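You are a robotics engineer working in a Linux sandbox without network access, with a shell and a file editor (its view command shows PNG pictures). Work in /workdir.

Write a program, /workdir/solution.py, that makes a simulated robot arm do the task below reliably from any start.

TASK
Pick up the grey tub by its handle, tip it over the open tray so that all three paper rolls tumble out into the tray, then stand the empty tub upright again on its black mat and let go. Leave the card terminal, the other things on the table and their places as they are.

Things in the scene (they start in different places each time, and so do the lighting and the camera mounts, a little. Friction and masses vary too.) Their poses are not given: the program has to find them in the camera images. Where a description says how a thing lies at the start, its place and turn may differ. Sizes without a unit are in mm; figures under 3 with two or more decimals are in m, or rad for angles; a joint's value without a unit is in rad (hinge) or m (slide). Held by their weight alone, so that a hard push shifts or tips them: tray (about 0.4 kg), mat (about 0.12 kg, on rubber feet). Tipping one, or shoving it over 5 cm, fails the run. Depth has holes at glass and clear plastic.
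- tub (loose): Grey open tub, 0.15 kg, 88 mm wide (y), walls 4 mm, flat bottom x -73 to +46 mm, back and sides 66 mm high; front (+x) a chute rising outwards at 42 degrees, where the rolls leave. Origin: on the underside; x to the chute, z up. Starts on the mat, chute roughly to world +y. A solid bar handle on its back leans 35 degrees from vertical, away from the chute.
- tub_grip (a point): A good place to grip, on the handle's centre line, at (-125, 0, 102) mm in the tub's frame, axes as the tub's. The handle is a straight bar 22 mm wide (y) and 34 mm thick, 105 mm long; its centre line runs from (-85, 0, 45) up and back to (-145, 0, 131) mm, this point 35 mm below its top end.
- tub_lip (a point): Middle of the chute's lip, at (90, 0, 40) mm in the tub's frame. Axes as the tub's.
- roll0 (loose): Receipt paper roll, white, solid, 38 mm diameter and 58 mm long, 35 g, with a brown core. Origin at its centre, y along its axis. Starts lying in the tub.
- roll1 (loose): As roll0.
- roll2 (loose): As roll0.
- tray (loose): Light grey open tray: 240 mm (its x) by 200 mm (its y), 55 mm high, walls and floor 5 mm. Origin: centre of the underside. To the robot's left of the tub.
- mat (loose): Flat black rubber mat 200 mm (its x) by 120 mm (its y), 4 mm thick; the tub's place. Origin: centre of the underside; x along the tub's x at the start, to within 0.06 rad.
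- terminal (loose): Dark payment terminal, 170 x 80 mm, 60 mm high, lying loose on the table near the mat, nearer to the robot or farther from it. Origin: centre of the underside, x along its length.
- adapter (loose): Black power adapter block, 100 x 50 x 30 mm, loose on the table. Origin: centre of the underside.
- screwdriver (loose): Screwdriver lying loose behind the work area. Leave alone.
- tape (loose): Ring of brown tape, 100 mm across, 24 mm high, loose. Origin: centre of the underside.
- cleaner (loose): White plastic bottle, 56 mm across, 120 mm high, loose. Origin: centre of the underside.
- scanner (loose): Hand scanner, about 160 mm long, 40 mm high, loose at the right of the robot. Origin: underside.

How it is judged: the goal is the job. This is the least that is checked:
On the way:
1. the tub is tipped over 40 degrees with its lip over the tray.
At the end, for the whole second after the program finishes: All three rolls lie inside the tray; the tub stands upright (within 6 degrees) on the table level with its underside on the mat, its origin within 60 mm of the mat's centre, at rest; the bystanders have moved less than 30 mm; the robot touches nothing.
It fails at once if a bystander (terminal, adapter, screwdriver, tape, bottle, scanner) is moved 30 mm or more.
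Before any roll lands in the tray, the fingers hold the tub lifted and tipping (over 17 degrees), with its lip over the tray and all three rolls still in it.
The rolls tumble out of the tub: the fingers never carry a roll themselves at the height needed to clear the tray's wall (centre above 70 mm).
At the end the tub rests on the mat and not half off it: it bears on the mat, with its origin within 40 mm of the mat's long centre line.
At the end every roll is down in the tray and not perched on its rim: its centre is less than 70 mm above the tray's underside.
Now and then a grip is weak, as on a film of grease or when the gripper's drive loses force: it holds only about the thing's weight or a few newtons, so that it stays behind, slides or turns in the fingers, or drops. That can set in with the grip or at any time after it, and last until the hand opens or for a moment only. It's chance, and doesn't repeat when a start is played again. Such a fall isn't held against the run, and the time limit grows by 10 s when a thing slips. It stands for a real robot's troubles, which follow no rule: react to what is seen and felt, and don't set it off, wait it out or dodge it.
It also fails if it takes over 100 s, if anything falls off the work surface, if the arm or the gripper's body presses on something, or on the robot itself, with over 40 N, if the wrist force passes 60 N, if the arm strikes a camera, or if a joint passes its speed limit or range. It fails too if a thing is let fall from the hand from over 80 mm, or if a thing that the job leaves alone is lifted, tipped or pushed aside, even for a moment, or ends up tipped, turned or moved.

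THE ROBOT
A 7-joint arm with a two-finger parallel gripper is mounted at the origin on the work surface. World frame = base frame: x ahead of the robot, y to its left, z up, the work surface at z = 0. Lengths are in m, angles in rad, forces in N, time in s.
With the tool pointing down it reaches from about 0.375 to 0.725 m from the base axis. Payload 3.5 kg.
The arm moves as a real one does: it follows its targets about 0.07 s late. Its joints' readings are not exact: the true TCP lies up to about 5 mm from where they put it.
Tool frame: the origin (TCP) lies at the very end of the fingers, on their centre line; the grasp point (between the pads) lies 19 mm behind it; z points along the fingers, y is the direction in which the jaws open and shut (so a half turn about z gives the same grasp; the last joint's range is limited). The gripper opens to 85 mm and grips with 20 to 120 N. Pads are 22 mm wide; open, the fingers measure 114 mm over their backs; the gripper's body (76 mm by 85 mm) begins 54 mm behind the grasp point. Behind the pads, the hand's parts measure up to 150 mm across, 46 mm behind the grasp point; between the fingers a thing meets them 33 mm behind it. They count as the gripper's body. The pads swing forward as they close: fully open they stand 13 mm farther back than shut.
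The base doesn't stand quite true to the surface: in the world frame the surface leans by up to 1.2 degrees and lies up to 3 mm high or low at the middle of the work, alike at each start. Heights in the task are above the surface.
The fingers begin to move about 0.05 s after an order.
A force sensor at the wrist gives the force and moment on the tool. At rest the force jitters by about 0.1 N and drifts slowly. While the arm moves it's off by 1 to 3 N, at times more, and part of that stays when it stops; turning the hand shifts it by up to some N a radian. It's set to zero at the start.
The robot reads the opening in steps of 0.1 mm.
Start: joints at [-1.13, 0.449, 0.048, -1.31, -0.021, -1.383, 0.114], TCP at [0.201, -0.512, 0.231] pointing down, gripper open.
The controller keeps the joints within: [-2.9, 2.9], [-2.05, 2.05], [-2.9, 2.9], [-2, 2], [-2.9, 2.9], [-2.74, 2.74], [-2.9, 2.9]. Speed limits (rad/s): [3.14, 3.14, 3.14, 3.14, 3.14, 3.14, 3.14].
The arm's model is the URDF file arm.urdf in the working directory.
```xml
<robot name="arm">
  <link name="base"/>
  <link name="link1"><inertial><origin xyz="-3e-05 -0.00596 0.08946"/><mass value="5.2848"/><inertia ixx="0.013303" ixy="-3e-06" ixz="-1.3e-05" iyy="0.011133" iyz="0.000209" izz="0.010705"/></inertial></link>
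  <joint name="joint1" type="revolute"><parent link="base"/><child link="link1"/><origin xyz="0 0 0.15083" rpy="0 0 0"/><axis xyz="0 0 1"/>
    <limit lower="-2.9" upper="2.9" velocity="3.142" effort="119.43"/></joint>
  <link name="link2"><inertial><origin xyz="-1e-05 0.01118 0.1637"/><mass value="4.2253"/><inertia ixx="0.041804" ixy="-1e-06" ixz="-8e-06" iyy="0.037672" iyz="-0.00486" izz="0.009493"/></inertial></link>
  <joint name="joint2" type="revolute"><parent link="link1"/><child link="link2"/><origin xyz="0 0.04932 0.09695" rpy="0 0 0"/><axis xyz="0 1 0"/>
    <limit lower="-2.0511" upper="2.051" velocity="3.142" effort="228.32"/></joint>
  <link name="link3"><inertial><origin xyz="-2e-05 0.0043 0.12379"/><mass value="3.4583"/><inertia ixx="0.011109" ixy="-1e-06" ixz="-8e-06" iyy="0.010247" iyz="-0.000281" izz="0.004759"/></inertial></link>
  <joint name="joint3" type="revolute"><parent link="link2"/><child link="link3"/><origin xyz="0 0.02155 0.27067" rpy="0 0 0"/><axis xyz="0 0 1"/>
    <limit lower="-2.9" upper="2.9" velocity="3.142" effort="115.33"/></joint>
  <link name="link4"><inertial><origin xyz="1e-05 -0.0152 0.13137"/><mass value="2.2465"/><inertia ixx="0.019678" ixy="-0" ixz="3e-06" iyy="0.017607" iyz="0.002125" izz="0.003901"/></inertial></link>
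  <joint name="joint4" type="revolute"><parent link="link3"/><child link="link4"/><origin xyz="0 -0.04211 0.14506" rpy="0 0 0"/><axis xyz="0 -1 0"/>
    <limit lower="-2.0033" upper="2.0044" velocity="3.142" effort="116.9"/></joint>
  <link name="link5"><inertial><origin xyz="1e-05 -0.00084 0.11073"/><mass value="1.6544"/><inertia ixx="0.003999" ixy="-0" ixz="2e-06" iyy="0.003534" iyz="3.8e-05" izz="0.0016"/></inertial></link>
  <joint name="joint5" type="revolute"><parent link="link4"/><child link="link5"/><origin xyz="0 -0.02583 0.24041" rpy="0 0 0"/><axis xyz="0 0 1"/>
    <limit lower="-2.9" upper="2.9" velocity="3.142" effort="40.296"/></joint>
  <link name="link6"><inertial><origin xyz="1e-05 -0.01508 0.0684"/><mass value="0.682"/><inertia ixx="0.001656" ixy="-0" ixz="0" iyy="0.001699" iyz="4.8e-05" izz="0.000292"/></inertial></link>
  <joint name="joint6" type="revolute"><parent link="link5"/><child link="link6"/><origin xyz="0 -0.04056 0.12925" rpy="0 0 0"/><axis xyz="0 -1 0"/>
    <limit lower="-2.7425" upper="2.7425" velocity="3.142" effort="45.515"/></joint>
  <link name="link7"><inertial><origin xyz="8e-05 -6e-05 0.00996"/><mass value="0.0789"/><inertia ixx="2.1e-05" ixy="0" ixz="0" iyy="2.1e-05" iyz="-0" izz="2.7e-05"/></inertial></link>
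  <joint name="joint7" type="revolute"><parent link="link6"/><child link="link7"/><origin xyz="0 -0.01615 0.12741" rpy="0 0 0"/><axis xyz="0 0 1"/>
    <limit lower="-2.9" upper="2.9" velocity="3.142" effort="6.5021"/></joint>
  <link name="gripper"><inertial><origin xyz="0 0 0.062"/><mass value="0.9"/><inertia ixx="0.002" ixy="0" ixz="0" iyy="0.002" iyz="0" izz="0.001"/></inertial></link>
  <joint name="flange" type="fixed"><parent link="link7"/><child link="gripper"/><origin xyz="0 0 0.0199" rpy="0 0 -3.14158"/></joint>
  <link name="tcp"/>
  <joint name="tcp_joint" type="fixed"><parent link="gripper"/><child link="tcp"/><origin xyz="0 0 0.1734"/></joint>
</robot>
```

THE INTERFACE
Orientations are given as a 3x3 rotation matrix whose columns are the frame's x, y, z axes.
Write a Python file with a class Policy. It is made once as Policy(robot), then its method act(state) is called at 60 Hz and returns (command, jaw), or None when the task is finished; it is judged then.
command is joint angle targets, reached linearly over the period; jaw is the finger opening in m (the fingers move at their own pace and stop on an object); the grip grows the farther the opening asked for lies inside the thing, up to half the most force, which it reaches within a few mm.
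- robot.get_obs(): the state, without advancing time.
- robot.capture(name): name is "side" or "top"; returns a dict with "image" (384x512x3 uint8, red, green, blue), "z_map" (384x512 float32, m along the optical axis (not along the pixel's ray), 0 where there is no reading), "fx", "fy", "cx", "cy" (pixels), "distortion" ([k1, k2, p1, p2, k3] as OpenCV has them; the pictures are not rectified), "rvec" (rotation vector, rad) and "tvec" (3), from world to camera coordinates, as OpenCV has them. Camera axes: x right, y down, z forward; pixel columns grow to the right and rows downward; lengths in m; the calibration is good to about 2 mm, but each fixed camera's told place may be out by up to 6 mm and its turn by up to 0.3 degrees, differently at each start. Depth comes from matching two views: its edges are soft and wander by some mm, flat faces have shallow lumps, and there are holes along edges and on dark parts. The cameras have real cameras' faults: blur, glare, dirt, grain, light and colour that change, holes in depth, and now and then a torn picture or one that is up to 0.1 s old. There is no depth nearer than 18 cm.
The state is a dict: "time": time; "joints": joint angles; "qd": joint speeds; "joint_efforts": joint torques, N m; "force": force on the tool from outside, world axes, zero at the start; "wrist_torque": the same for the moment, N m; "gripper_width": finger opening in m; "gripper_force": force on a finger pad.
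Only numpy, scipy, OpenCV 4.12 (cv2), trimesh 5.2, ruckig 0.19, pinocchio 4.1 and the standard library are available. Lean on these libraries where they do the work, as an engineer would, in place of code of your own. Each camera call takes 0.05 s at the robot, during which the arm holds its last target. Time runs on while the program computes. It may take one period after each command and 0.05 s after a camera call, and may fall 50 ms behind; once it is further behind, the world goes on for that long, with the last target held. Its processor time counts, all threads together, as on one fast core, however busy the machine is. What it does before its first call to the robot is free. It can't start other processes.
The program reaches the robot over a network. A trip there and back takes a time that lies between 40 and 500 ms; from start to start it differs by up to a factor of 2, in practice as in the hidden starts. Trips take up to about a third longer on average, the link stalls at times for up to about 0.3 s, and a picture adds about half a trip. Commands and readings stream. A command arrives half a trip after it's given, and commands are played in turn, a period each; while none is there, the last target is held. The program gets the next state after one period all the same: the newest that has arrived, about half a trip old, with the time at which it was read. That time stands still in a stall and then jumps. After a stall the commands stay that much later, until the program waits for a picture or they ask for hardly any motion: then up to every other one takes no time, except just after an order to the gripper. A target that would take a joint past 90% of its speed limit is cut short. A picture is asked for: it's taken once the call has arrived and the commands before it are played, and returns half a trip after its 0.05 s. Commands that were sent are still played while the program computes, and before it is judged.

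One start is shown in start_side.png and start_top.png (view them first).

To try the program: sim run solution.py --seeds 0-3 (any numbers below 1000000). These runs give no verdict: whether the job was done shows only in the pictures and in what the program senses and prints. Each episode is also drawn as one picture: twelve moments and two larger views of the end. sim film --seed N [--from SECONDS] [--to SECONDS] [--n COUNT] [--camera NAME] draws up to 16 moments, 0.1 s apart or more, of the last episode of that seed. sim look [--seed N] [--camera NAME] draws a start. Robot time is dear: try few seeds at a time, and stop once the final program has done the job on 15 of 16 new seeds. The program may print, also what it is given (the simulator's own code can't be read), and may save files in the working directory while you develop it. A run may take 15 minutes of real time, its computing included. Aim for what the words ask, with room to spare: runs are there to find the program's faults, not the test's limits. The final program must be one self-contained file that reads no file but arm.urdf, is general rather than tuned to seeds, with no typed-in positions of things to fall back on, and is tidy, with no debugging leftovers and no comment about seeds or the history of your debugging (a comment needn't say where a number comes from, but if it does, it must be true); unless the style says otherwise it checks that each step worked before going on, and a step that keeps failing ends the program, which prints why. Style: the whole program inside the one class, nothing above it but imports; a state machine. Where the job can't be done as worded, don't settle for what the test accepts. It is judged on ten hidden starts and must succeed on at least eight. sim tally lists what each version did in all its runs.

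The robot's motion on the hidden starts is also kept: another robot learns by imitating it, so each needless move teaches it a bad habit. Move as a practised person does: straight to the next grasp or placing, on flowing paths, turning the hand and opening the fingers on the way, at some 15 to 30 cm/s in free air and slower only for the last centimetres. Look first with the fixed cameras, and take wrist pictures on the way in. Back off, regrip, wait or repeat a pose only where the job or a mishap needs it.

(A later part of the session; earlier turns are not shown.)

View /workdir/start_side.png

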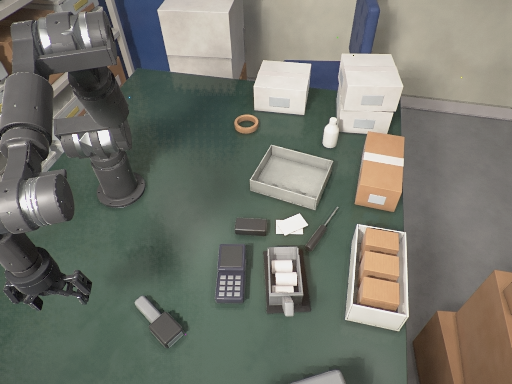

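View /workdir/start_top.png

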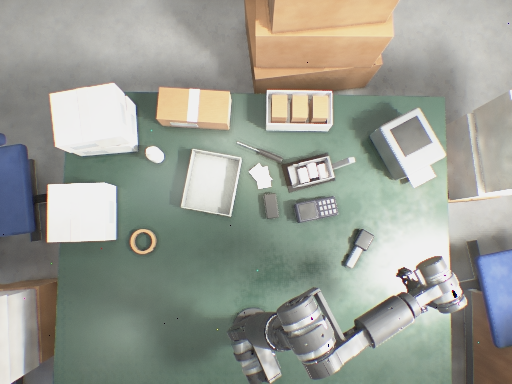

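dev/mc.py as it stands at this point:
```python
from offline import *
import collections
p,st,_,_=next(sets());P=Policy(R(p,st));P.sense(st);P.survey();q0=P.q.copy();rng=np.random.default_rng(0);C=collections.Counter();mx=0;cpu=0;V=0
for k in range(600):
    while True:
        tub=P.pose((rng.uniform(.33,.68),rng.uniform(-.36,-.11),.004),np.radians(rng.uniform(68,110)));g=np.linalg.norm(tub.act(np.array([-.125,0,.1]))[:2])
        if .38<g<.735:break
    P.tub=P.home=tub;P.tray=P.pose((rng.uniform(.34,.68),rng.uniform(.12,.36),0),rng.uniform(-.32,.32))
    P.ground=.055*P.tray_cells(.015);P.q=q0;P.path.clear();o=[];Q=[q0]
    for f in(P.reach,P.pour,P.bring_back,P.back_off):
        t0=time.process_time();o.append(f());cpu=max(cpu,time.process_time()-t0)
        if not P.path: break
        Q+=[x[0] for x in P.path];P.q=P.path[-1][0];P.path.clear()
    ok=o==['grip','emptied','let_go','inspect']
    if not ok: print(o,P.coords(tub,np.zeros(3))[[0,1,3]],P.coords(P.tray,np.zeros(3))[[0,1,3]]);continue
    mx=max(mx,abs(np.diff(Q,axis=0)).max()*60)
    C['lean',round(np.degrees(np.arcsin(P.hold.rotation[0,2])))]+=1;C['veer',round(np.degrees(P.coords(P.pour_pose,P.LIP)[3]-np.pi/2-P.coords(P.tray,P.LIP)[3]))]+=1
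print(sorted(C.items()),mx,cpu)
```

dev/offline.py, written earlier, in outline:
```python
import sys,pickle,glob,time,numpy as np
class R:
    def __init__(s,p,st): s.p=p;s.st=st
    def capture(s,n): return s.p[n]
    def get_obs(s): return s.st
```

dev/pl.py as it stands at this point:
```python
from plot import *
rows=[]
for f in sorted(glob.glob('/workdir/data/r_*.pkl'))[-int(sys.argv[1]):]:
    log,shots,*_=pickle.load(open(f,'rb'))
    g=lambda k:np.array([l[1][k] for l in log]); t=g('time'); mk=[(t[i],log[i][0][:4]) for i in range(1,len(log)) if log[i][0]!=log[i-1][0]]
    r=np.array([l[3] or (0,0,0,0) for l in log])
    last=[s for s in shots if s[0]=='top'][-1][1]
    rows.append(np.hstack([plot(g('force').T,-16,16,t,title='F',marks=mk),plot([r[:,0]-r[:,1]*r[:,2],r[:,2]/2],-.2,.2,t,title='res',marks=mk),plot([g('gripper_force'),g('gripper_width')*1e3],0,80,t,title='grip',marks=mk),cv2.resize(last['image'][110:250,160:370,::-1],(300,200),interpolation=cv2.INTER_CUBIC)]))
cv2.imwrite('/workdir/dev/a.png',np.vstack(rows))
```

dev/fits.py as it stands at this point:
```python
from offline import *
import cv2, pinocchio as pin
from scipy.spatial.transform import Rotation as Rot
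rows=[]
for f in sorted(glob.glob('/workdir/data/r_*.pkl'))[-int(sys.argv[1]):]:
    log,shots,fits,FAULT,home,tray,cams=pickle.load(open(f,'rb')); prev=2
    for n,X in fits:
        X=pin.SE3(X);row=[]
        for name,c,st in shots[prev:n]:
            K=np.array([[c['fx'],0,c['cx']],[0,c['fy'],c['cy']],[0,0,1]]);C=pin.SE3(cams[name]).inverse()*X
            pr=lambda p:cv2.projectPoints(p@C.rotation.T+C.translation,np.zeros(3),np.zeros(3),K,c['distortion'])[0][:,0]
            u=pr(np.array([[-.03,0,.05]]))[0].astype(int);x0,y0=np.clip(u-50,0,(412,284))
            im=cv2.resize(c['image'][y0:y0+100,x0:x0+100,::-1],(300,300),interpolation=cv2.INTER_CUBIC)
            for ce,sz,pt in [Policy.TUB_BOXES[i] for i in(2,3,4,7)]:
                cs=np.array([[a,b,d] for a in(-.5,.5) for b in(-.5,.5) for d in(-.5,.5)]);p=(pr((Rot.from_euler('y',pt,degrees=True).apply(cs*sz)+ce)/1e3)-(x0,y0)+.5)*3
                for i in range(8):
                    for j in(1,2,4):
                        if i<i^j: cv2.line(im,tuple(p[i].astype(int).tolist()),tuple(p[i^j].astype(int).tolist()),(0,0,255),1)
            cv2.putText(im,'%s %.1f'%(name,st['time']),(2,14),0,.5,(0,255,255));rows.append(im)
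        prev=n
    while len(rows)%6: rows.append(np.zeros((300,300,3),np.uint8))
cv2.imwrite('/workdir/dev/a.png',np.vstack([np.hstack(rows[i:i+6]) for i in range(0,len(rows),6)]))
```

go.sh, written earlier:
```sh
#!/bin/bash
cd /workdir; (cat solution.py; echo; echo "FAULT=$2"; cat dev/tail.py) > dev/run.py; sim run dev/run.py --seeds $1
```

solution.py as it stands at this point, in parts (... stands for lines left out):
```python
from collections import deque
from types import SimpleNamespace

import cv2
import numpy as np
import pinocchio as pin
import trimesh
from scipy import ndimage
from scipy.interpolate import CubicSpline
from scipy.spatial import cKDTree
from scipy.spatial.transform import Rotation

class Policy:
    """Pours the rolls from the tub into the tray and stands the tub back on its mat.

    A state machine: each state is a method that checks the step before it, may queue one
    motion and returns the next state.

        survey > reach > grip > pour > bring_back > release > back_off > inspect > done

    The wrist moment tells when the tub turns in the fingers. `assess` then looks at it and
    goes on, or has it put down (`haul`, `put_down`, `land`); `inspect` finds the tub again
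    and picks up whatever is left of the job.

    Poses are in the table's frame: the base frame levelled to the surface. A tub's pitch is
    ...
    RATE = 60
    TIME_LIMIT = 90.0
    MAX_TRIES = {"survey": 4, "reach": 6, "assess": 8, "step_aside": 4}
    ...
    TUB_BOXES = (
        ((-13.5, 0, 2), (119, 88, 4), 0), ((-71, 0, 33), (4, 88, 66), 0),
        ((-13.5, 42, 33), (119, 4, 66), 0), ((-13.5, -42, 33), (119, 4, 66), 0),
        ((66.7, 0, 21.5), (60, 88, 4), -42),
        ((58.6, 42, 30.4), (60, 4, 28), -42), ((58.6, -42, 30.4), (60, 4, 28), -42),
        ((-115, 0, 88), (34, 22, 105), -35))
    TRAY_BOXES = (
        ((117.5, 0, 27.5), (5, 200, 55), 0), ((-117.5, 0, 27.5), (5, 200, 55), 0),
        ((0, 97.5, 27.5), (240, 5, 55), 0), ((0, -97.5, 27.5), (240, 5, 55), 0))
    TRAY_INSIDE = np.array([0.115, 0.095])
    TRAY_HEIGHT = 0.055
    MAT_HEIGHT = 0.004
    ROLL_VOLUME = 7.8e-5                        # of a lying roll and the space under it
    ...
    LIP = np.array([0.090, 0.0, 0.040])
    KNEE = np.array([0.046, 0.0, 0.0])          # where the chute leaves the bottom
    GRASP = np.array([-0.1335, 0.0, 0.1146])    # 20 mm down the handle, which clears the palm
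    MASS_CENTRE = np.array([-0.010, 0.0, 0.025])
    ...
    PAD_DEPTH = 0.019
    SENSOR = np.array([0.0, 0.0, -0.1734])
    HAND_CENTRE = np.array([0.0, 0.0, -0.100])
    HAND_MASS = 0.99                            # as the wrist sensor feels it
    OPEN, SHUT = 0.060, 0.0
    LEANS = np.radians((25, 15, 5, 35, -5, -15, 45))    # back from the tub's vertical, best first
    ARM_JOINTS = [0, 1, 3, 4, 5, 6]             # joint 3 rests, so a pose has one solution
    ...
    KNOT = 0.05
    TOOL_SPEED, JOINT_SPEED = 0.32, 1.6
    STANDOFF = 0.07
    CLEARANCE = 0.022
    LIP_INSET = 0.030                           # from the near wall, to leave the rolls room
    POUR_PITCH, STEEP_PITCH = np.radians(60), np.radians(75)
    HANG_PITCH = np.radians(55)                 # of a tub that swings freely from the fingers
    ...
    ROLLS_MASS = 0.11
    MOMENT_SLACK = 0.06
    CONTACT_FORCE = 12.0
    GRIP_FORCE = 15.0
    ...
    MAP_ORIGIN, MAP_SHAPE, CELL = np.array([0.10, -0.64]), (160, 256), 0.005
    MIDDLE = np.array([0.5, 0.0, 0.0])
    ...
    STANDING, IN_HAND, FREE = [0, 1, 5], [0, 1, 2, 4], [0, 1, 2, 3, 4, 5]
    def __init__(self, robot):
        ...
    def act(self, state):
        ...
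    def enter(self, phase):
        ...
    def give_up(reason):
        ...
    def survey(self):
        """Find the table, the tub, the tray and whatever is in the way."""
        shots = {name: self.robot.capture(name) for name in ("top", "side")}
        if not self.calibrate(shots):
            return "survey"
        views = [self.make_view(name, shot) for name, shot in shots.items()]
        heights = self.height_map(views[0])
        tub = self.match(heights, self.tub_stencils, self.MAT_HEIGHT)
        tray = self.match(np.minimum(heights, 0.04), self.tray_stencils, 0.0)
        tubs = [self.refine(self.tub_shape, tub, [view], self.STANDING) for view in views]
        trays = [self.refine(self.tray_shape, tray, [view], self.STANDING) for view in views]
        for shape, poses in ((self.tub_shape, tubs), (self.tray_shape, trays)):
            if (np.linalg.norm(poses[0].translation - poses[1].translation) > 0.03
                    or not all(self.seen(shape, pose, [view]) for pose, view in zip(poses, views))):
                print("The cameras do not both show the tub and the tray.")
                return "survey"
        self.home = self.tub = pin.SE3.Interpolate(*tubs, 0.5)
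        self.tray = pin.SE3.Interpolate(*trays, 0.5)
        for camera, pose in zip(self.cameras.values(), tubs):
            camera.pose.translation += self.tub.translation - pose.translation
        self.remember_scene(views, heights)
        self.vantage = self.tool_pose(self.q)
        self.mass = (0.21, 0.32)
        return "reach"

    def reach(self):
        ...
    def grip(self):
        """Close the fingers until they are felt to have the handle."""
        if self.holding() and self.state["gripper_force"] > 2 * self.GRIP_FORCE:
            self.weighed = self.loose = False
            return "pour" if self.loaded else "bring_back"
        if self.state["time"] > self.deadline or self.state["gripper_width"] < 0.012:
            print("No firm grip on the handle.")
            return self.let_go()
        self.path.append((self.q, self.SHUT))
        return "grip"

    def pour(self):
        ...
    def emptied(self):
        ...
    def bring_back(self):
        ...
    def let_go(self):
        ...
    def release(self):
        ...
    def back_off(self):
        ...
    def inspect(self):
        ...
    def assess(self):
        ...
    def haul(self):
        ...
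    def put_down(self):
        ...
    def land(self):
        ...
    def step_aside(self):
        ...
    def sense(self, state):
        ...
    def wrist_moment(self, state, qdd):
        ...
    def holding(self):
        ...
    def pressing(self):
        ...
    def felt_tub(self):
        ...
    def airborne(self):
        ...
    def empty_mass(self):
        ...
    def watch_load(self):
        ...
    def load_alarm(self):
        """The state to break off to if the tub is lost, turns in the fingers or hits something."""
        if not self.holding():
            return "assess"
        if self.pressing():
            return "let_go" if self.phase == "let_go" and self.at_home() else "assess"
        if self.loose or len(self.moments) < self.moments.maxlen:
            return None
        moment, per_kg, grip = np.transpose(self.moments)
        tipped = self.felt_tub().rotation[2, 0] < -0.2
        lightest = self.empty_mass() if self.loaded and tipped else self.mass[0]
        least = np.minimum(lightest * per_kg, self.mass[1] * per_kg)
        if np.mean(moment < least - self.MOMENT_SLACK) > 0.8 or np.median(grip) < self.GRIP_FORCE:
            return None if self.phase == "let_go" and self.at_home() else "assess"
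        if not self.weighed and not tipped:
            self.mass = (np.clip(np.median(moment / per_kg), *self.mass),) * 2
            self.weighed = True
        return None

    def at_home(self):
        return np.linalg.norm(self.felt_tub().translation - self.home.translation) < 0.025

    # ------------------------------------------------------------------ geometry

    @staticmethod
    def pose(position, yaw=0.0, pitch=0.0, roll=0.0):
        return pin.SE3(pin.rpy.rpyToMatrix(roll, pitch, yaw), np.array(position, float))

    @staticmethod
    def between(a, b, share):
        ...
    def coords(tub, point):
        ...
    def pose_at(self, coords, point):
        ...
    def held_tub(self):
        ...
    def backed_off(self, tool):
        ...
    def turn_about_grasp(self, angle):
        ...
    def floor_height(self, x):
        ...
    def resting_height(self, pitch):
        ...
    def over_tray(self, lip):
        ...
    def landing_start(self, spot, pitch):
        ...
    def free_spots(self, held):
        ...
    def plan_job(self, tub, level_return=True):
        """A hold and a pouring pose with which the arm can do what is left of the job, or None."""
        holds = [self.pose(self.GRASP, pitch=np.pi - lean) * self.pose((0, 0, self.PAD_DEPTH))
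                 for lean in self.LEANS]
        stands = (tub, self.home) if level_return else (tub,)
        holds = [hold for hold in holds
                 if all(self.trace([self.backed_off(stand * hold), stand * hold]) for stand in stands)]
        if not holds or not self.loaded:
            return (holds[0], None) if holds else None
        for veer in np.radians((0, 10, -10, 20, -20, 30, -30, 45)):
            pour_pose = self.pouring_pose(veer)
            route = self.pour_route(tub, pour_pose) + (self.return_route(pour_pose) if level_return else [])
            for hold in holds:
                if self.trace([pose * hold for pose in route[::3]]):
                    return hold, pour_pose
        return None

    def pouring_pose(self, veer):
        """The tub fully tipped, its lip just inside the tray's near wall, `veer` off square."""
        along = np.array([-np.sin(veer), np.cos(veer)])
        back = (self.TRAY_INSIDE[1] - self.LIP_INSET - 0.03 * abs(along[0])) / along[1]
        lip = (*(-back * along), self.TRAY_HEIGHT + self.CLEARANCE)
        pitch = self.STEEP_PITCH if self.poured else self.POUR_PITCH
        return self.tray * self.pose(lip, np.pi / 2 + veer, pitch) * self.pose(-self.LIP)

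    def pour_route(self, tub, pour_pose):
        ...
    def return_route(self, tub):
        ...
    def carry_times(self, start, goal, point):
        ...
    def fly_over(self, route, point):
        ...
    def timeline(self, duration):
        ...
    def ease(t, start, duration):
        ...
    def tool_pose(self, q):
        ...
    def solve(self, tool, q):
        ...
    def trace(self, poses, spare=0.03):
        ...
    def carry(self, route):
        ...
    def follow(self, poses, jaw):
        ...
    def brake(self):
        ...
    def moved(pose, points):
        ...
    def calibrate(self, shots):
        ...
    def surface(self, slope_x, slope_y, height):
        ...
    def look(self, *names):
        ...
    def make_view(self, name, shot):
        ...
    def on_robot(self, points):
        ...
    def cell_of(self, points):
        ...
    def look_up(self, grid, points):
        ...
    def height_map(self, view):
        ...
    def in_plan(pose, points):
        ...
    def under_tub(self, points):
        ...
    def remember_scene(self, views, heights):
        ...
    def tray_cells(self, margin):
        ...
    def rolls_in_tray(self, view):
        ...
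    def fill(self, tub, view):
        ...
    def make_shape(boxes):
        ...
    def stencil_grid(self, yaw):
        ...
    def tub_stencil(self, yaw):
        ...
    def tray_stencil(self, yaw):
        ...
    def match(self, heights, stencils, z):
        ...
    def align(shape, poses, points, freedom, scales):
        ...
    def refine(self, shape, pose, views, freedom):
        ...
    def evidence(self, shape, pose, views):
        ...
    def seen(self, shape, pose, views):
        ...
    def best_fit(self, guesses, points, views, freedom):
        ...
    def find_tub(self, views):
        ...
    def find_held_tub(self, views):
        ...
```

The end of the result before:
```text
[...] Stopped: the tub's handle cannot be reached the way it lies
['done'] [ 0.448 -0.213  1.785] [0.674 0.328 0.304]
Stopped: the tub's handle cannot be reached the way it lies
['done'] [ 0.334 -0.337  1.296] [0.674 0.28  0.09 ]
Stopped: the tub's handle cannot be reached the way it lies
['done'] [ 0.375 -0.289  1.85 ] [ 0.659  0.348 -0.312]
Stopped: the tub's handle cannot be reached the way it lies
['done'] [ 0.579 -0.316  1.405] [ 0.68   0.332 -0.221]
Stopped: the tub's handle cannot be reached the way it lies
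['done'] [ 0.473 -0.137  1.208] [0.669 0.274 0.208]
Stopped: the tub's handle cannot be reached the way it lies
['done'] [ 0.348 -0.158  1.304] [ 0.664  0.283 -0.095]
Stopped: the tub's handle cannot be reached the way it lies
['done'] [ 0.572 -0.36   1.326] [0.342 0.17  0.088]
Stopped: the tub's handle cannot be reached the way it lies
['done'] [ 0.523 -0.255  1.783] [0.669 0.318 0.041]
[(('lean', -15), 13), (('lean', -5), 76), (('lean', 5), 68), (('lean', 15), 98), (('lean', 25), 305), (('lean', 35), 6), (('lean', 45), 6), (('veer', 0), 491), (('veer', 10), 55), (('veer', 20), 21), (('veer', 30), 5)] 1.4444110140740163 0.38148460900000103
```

```bash
cd /workdir; python3 - <<'E'
s=open('solution.py').read()
def sub(a,b,new):
    global s
    i=s.index(a);j=s.index(b,i);s=s[:i]+new+s[j:]
def rep(a,b):
    global s
    assert s.count(a)==1,(a,s.count(a)); s=s.replace(a,b)
rep('''        for veer in np.radians((0, 10, -10, 20, -20, 30, -30, 45)):
            pour_pose = self.pouring_pose(veer)
''','''        for veer, aside in product(np.radians((0, 12, -12, 24, -24, 36)), (0.0, -0.04, 0.04)):
            pour_pose = self.pouring_pose(veer, aside)
''')
sub('    def pouring_pose','        pitch = self.STEEP','''    def pouring_pose(self, veer, aside):
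        """The tub fully tipped, its lip just inside the tray's near wall, `veer` off square."""
        inset = self.LIP_INSET + 0.03 * abs(np.sin(veer))
        lip = (aside + 0.015 * np.sin(veer), inset - self.TRAY_INSIDE[1], self.TRAY_HEIGHT + self.CLEARANCE)
''')
rep("from types import","from itertools import product\nfrom types import")
open('solution.py','w').write(s)
E
OMP_NUM_THREADS=1 python3 dev/mc.py | grep -v Stopped
cat > dev/replay.py <<'E'
from offline import *
import pinocchio as pin
p,st,_,_=next(sets());P=Policy(R(p,st));P.sense(st);P.survey()
def runs(b):
    m=c=0
    for x in b: c=c+1 if x else 0; m=max(m,c)
    return m
for f in sorted(glob.glob('/workdir/data/[br]_*.pkl')):
    d=pickle.load(open(f,'rb'));log=d[0]
    if '/b_' in f: P.hold=pin.SE3(d[2]['hold'])
    else:
        i=[l[0] for l in log].index('pour');P.hold=pin.SE3(d[4]).actInv(P.tool_pose(log[i][2][0]))
    out=[]
    for tags in(('carry','pour'),('back','bring_back')):
        r=[];seen=False
        for a,b in zip(log,log[1:]):
            if seen and b[0] not in tags: break
            s0,s1=a[1],b[1]
            if b[0] not in tags or s1['time']<=s0['time']: continue
            seen=True;P.state=s1;qdd=(s1['qd']-s0['qd'])/(s1['time']-s0['time'])
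            if P.airborne() and abs(qdd).max()<8 and (tags[0]=='back' or P.felt_tub().rotation[2,0]>-.2): r.append(P.wrist_moment(s1,qdd))
        if len(r)<14: continue
        m,k=np.array(r).T; mass=np.median(m[:14]/k[:14]) if tags[0]=='carry' else mass-.11
        e=m-np.minimum(mass*k,(mass+(.025 if tags[0]=='back' else 0))*k)
        out+=['%.3f'%mass,runs(e<-.06),runs(e<-.1),runs(e<-.15),'%.2f |'%np.convolve(e<-.06,np.ones(14)/14).max()]
    print(f[14],d[3] if len(d)>3 else '',*out)
E
OMP_NUM_THREADS=1 python3 dev/replay.py
```

```text
['done'] [ 0.472 -0.337  1.328] [ 0.674  0.351 -0.318]
[(('lean', -15), 11), (('lean', -5), 76), (('lean', 5), 72), (('lean', 15), 105), (('lean', 25), 315), (('lean', 35), 12), (('lean', 45), 8), (('veer', 0), 561), (('veer', 12), 28), (('veer', 24), 6), (('veer', 36), 4)] 1.4694443840630123 0.6454741679999998
b  0.275 2 0 0 0.14 | 0.165 1 1 0 0.14 |
b  0.259 2 0 0 0.14 | 0.149 0 0 0 0.00 |
b  0.269 2 0 0 0.14 | 0.159 5 3 1 0.36 |
b  0.265 2 0 0 0.14 | 0.155 1 0 0 0.07 |
b  0.280 2 1 0 0.29 | 0.170 1 0 0 0.07 |
b  0.230 1 0 0 0.07 | 0.120 1 0 0 0.07 |
b  0.272 2 1 0 0.14 | 0.162 9 9 9 0.64 |
b  0.247 2 1 1 0.29 | 0.137 0 0 0 0.00 |
b  0.236 3 2 2 0.43 | 0.126 1 0 0 0.07 |
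b  0.249 3 2 1 0.36 | 0.139 0 0 0 0.00 |
b  0.277 2 1 1 0.21 | 0.167 0 0 0 0.00 |
b  0.214 1 1 0 0.07 | 0.104 14 14 14 1.00 |
r None 0.230 1 1 0 0.07 | 0.120 1 1 1 0.29 |
r None 0.225 3 1 1 0.43 | 0.115 0 0 0 0.00 |
r None 0.226 1 0 0 0.07 | 0.116 0 0 0 0.00 |
r None 0.238 1 0 0 0.07 | 0.128 1 0 0 0.07 |
r ('pour', 0.1, 99, 0.0) 0.262 1 1 1 0.21 | 0.152 1 0 0 0.07 |
r ('pour', 1.2, 99, 0.0) 0.253 1 1 0 0.07 | 0.143 1 1 0 0.14 |
r ('pour', 0.1, 99, 22.3) 0.007 0 0 0 0.00 | -0.103 56 55 48 1.00 |
r ('pour', 1.2, 99, 22.3) 0.256 18 18 11 1.00 |
```

```bash
cd /workdir; python3 - <<'E'
s=open('solution.py').read()
def sub(a,b,new):
    global s
    i=s.index(a);j=s.index(b,i);s=s[:i]+new+s[j:]
def rep(a,b):
    global s
    assert s.count(a)==1,(a,s.count(a)); s=s.replace(a,b)
sub('        if self.pressing():\n            return "let_go" if','    # ------------------------------------------------------------------ geometry','''        touching_down = (self.phase == "let_go" and
                         np.linalg.norm(self.felt_tub().translation - self.home.translation) < 0.025)
        if self.pressing():
            return "let_go" if touching_down else "assess"
        if touching_down or self.loose or len(self.moments) < 5:
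            return None
        moment, per_kg, grip = np.transpose(self.moments)
        tipped = self.felt_tub().rotation[2, 0] < -0.2
        lightest = self.empty_mass() if self.loaded and tipped else self.mass[0]
        missing = np.minimum(lightest * per_kg, self.mass[1] * per_kg) - moment
        if (missing[-5:].min() > 2 * self.MOMENT_SLACK or grip[-5:].max() < self.GRIP_FORCE
                or np.sum(missing > self.MOMENT_SLACK) > 0.8 * self.moments.maxlen):
            return "assess"
        if not self.weighed and not tipped and len(moment) == self.moments.maxlen:
            self.mass = (np.clip(np.median(moment / per_kg), *self.mass),) * 2
            self.weighed = True
        return None

''')
rep("(0.21, 0.32)","(0.2, 0.32)")
open('solution.py','w').write(s)
E
dev/go.sh 26 "('pour',0.1,99,22.15)"; dev/go.sh 25 "('pour',1.2,99,22.15)"; dev/go.sh 27 "('pour',2.8,99,22.15)";  dev/go.sh 28 "('bring_back',1.5,99,22.15)"; cd dev; python3 pl.py 4; cp a.png b.png; cd ..; python3 dev/fits.py 4
```

View /workdir/dev/b.png

View /workdir/dev/a.png

```text
seed 26: ran (18.57 s, 0.38 s of it while the program computed)
  peaks (forces smoothed over 0.04 s; joint_speed as a share of its limit): {'wrist_N': 6.17, 'joint_speed': 0.6}
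  printed:
      0.00 survey
      0.00 reach
      2.75 grip
      3.27 pour
      fault on 3.36
      4.12 assess
    The tub is pitched 3 degrees; the grip is loose.
      4.80 put_down
      4.80 land
      5.73 let_go
      5.73 release
      6.20 back_off
      6.93 inspect
        tub [ 0.024  0.002  0.     0.083 -0.     0.   ] True
      7.31 reach
      8.49 grip
      9.03 pour
      12.68 emptied
      12.68 bring_back
      15.72 let_go
      15.72 release
      16.09 back_off
      16.82 inspect
    Done: three rolls in the tray, the empty tub on its mat.
        tub [ 0.003  0.006  0.     0.005 -0.     0.   ] False
seed 26 drawn, picture: /workdir/pics/film_36_26.png
1 run
seed 25: ran (22.27 s, 0.31 s of it while the program computed)
  peaks (forces smoothed over 0.04 s; joint_speed as a share of its limit): {'wrist_N': 4.48, 'joint_speed': 0.39}
  printed:
      0.00 survey
      0.00 reach
      3.31 grip
      3.89 pour
      fault on 5.09
      5.83 assess
    The tub is pitched 10 degrees; the grip is loose.
      6.60 put_down
      8.13 land
      9.37 let_go
      9.37 release
      9.86 back_off
      10.57 inspect
        tub [ 0.279 -0.029  0.    -0.192  0.     0.   ] True
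      11.15 reach
      12.29 grip
      12.85 pour
      16.10 emptied
      16.10 bring_back
      19.51 let_go
      19.51 release
      19.79 back_off
      20.51 inspect
    Done: three rolls in the tray, the empty tub on its mat.
        tub [ 0.004  0.004  0.     0.001 -0.     0.   ] False
seed 25 drawn, picture: /workdir/pics/film_37_25.png
1 run
seed 27: ran (27.61 s, 0.92 s of it while the program computed)
  peaks (forces smoothed over 0.04 s; joint_speed as a share of its limit): {'wrist_N': 24.96, 'joint_speed': 0.41}
  printed:
      0.00 survey
      0.00 reach
      2.95 grip
      3.55 pour
      fault on 6.36
      7.53 assess
    The tub has left the fingers.
      8.53 step_aside
      12.53 inspect
        tub [ 0.37  -0.05   0.     0.456 -0.     0.   ] True
      13.48 reach
      17.66 grip
      18.26 pour
      21.18 emptied
      21.18 bring_back
      24.52 let_go
      24.52 release
      24.94 back_off
      25.64 inspect
    Done: three rolls in the tray, the empty tub on its mat.
        tub [-0.001 -0.001  0.     0.032 -0.     0.   ] False
seed 27 drawn, picture: /workdir/pics/film_38_27.png
1 run
seed 28: ran (24.4 s, 0.72 s of it while the program computed)
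  peaks (forces smoothed over 0.04 s; joint_speed as a share of its limit): {'wrist_N': 4.36, 'joint_speed': 0.32}
  printed:
      0.00 survey
      0.00 reach
      3.73 grip
      4.35 pour
      8.10 emptied
      8.10 bring_back
      fault on 9.61
      10.36 assess
    The tub has left the fingers.
      11.32 step_aside
      14.17 inspect
        tub [ 0.139 -0.027  0.    -0.121  0.     0.   ] False
      15.07 reach
      18.55 grip
      19.18 bring_back
      21.27 let_go
      21.27 release
      21.63 back_off
      22.42 inspect
    Done: three rolls in the tray, the empty tub on its mat.
        tub [ 0.008  0.     0.    -0.033  0.     0.   ] False
seed 28 drawn, picture: /workdir/pics/film_39_28.png
1 run
```

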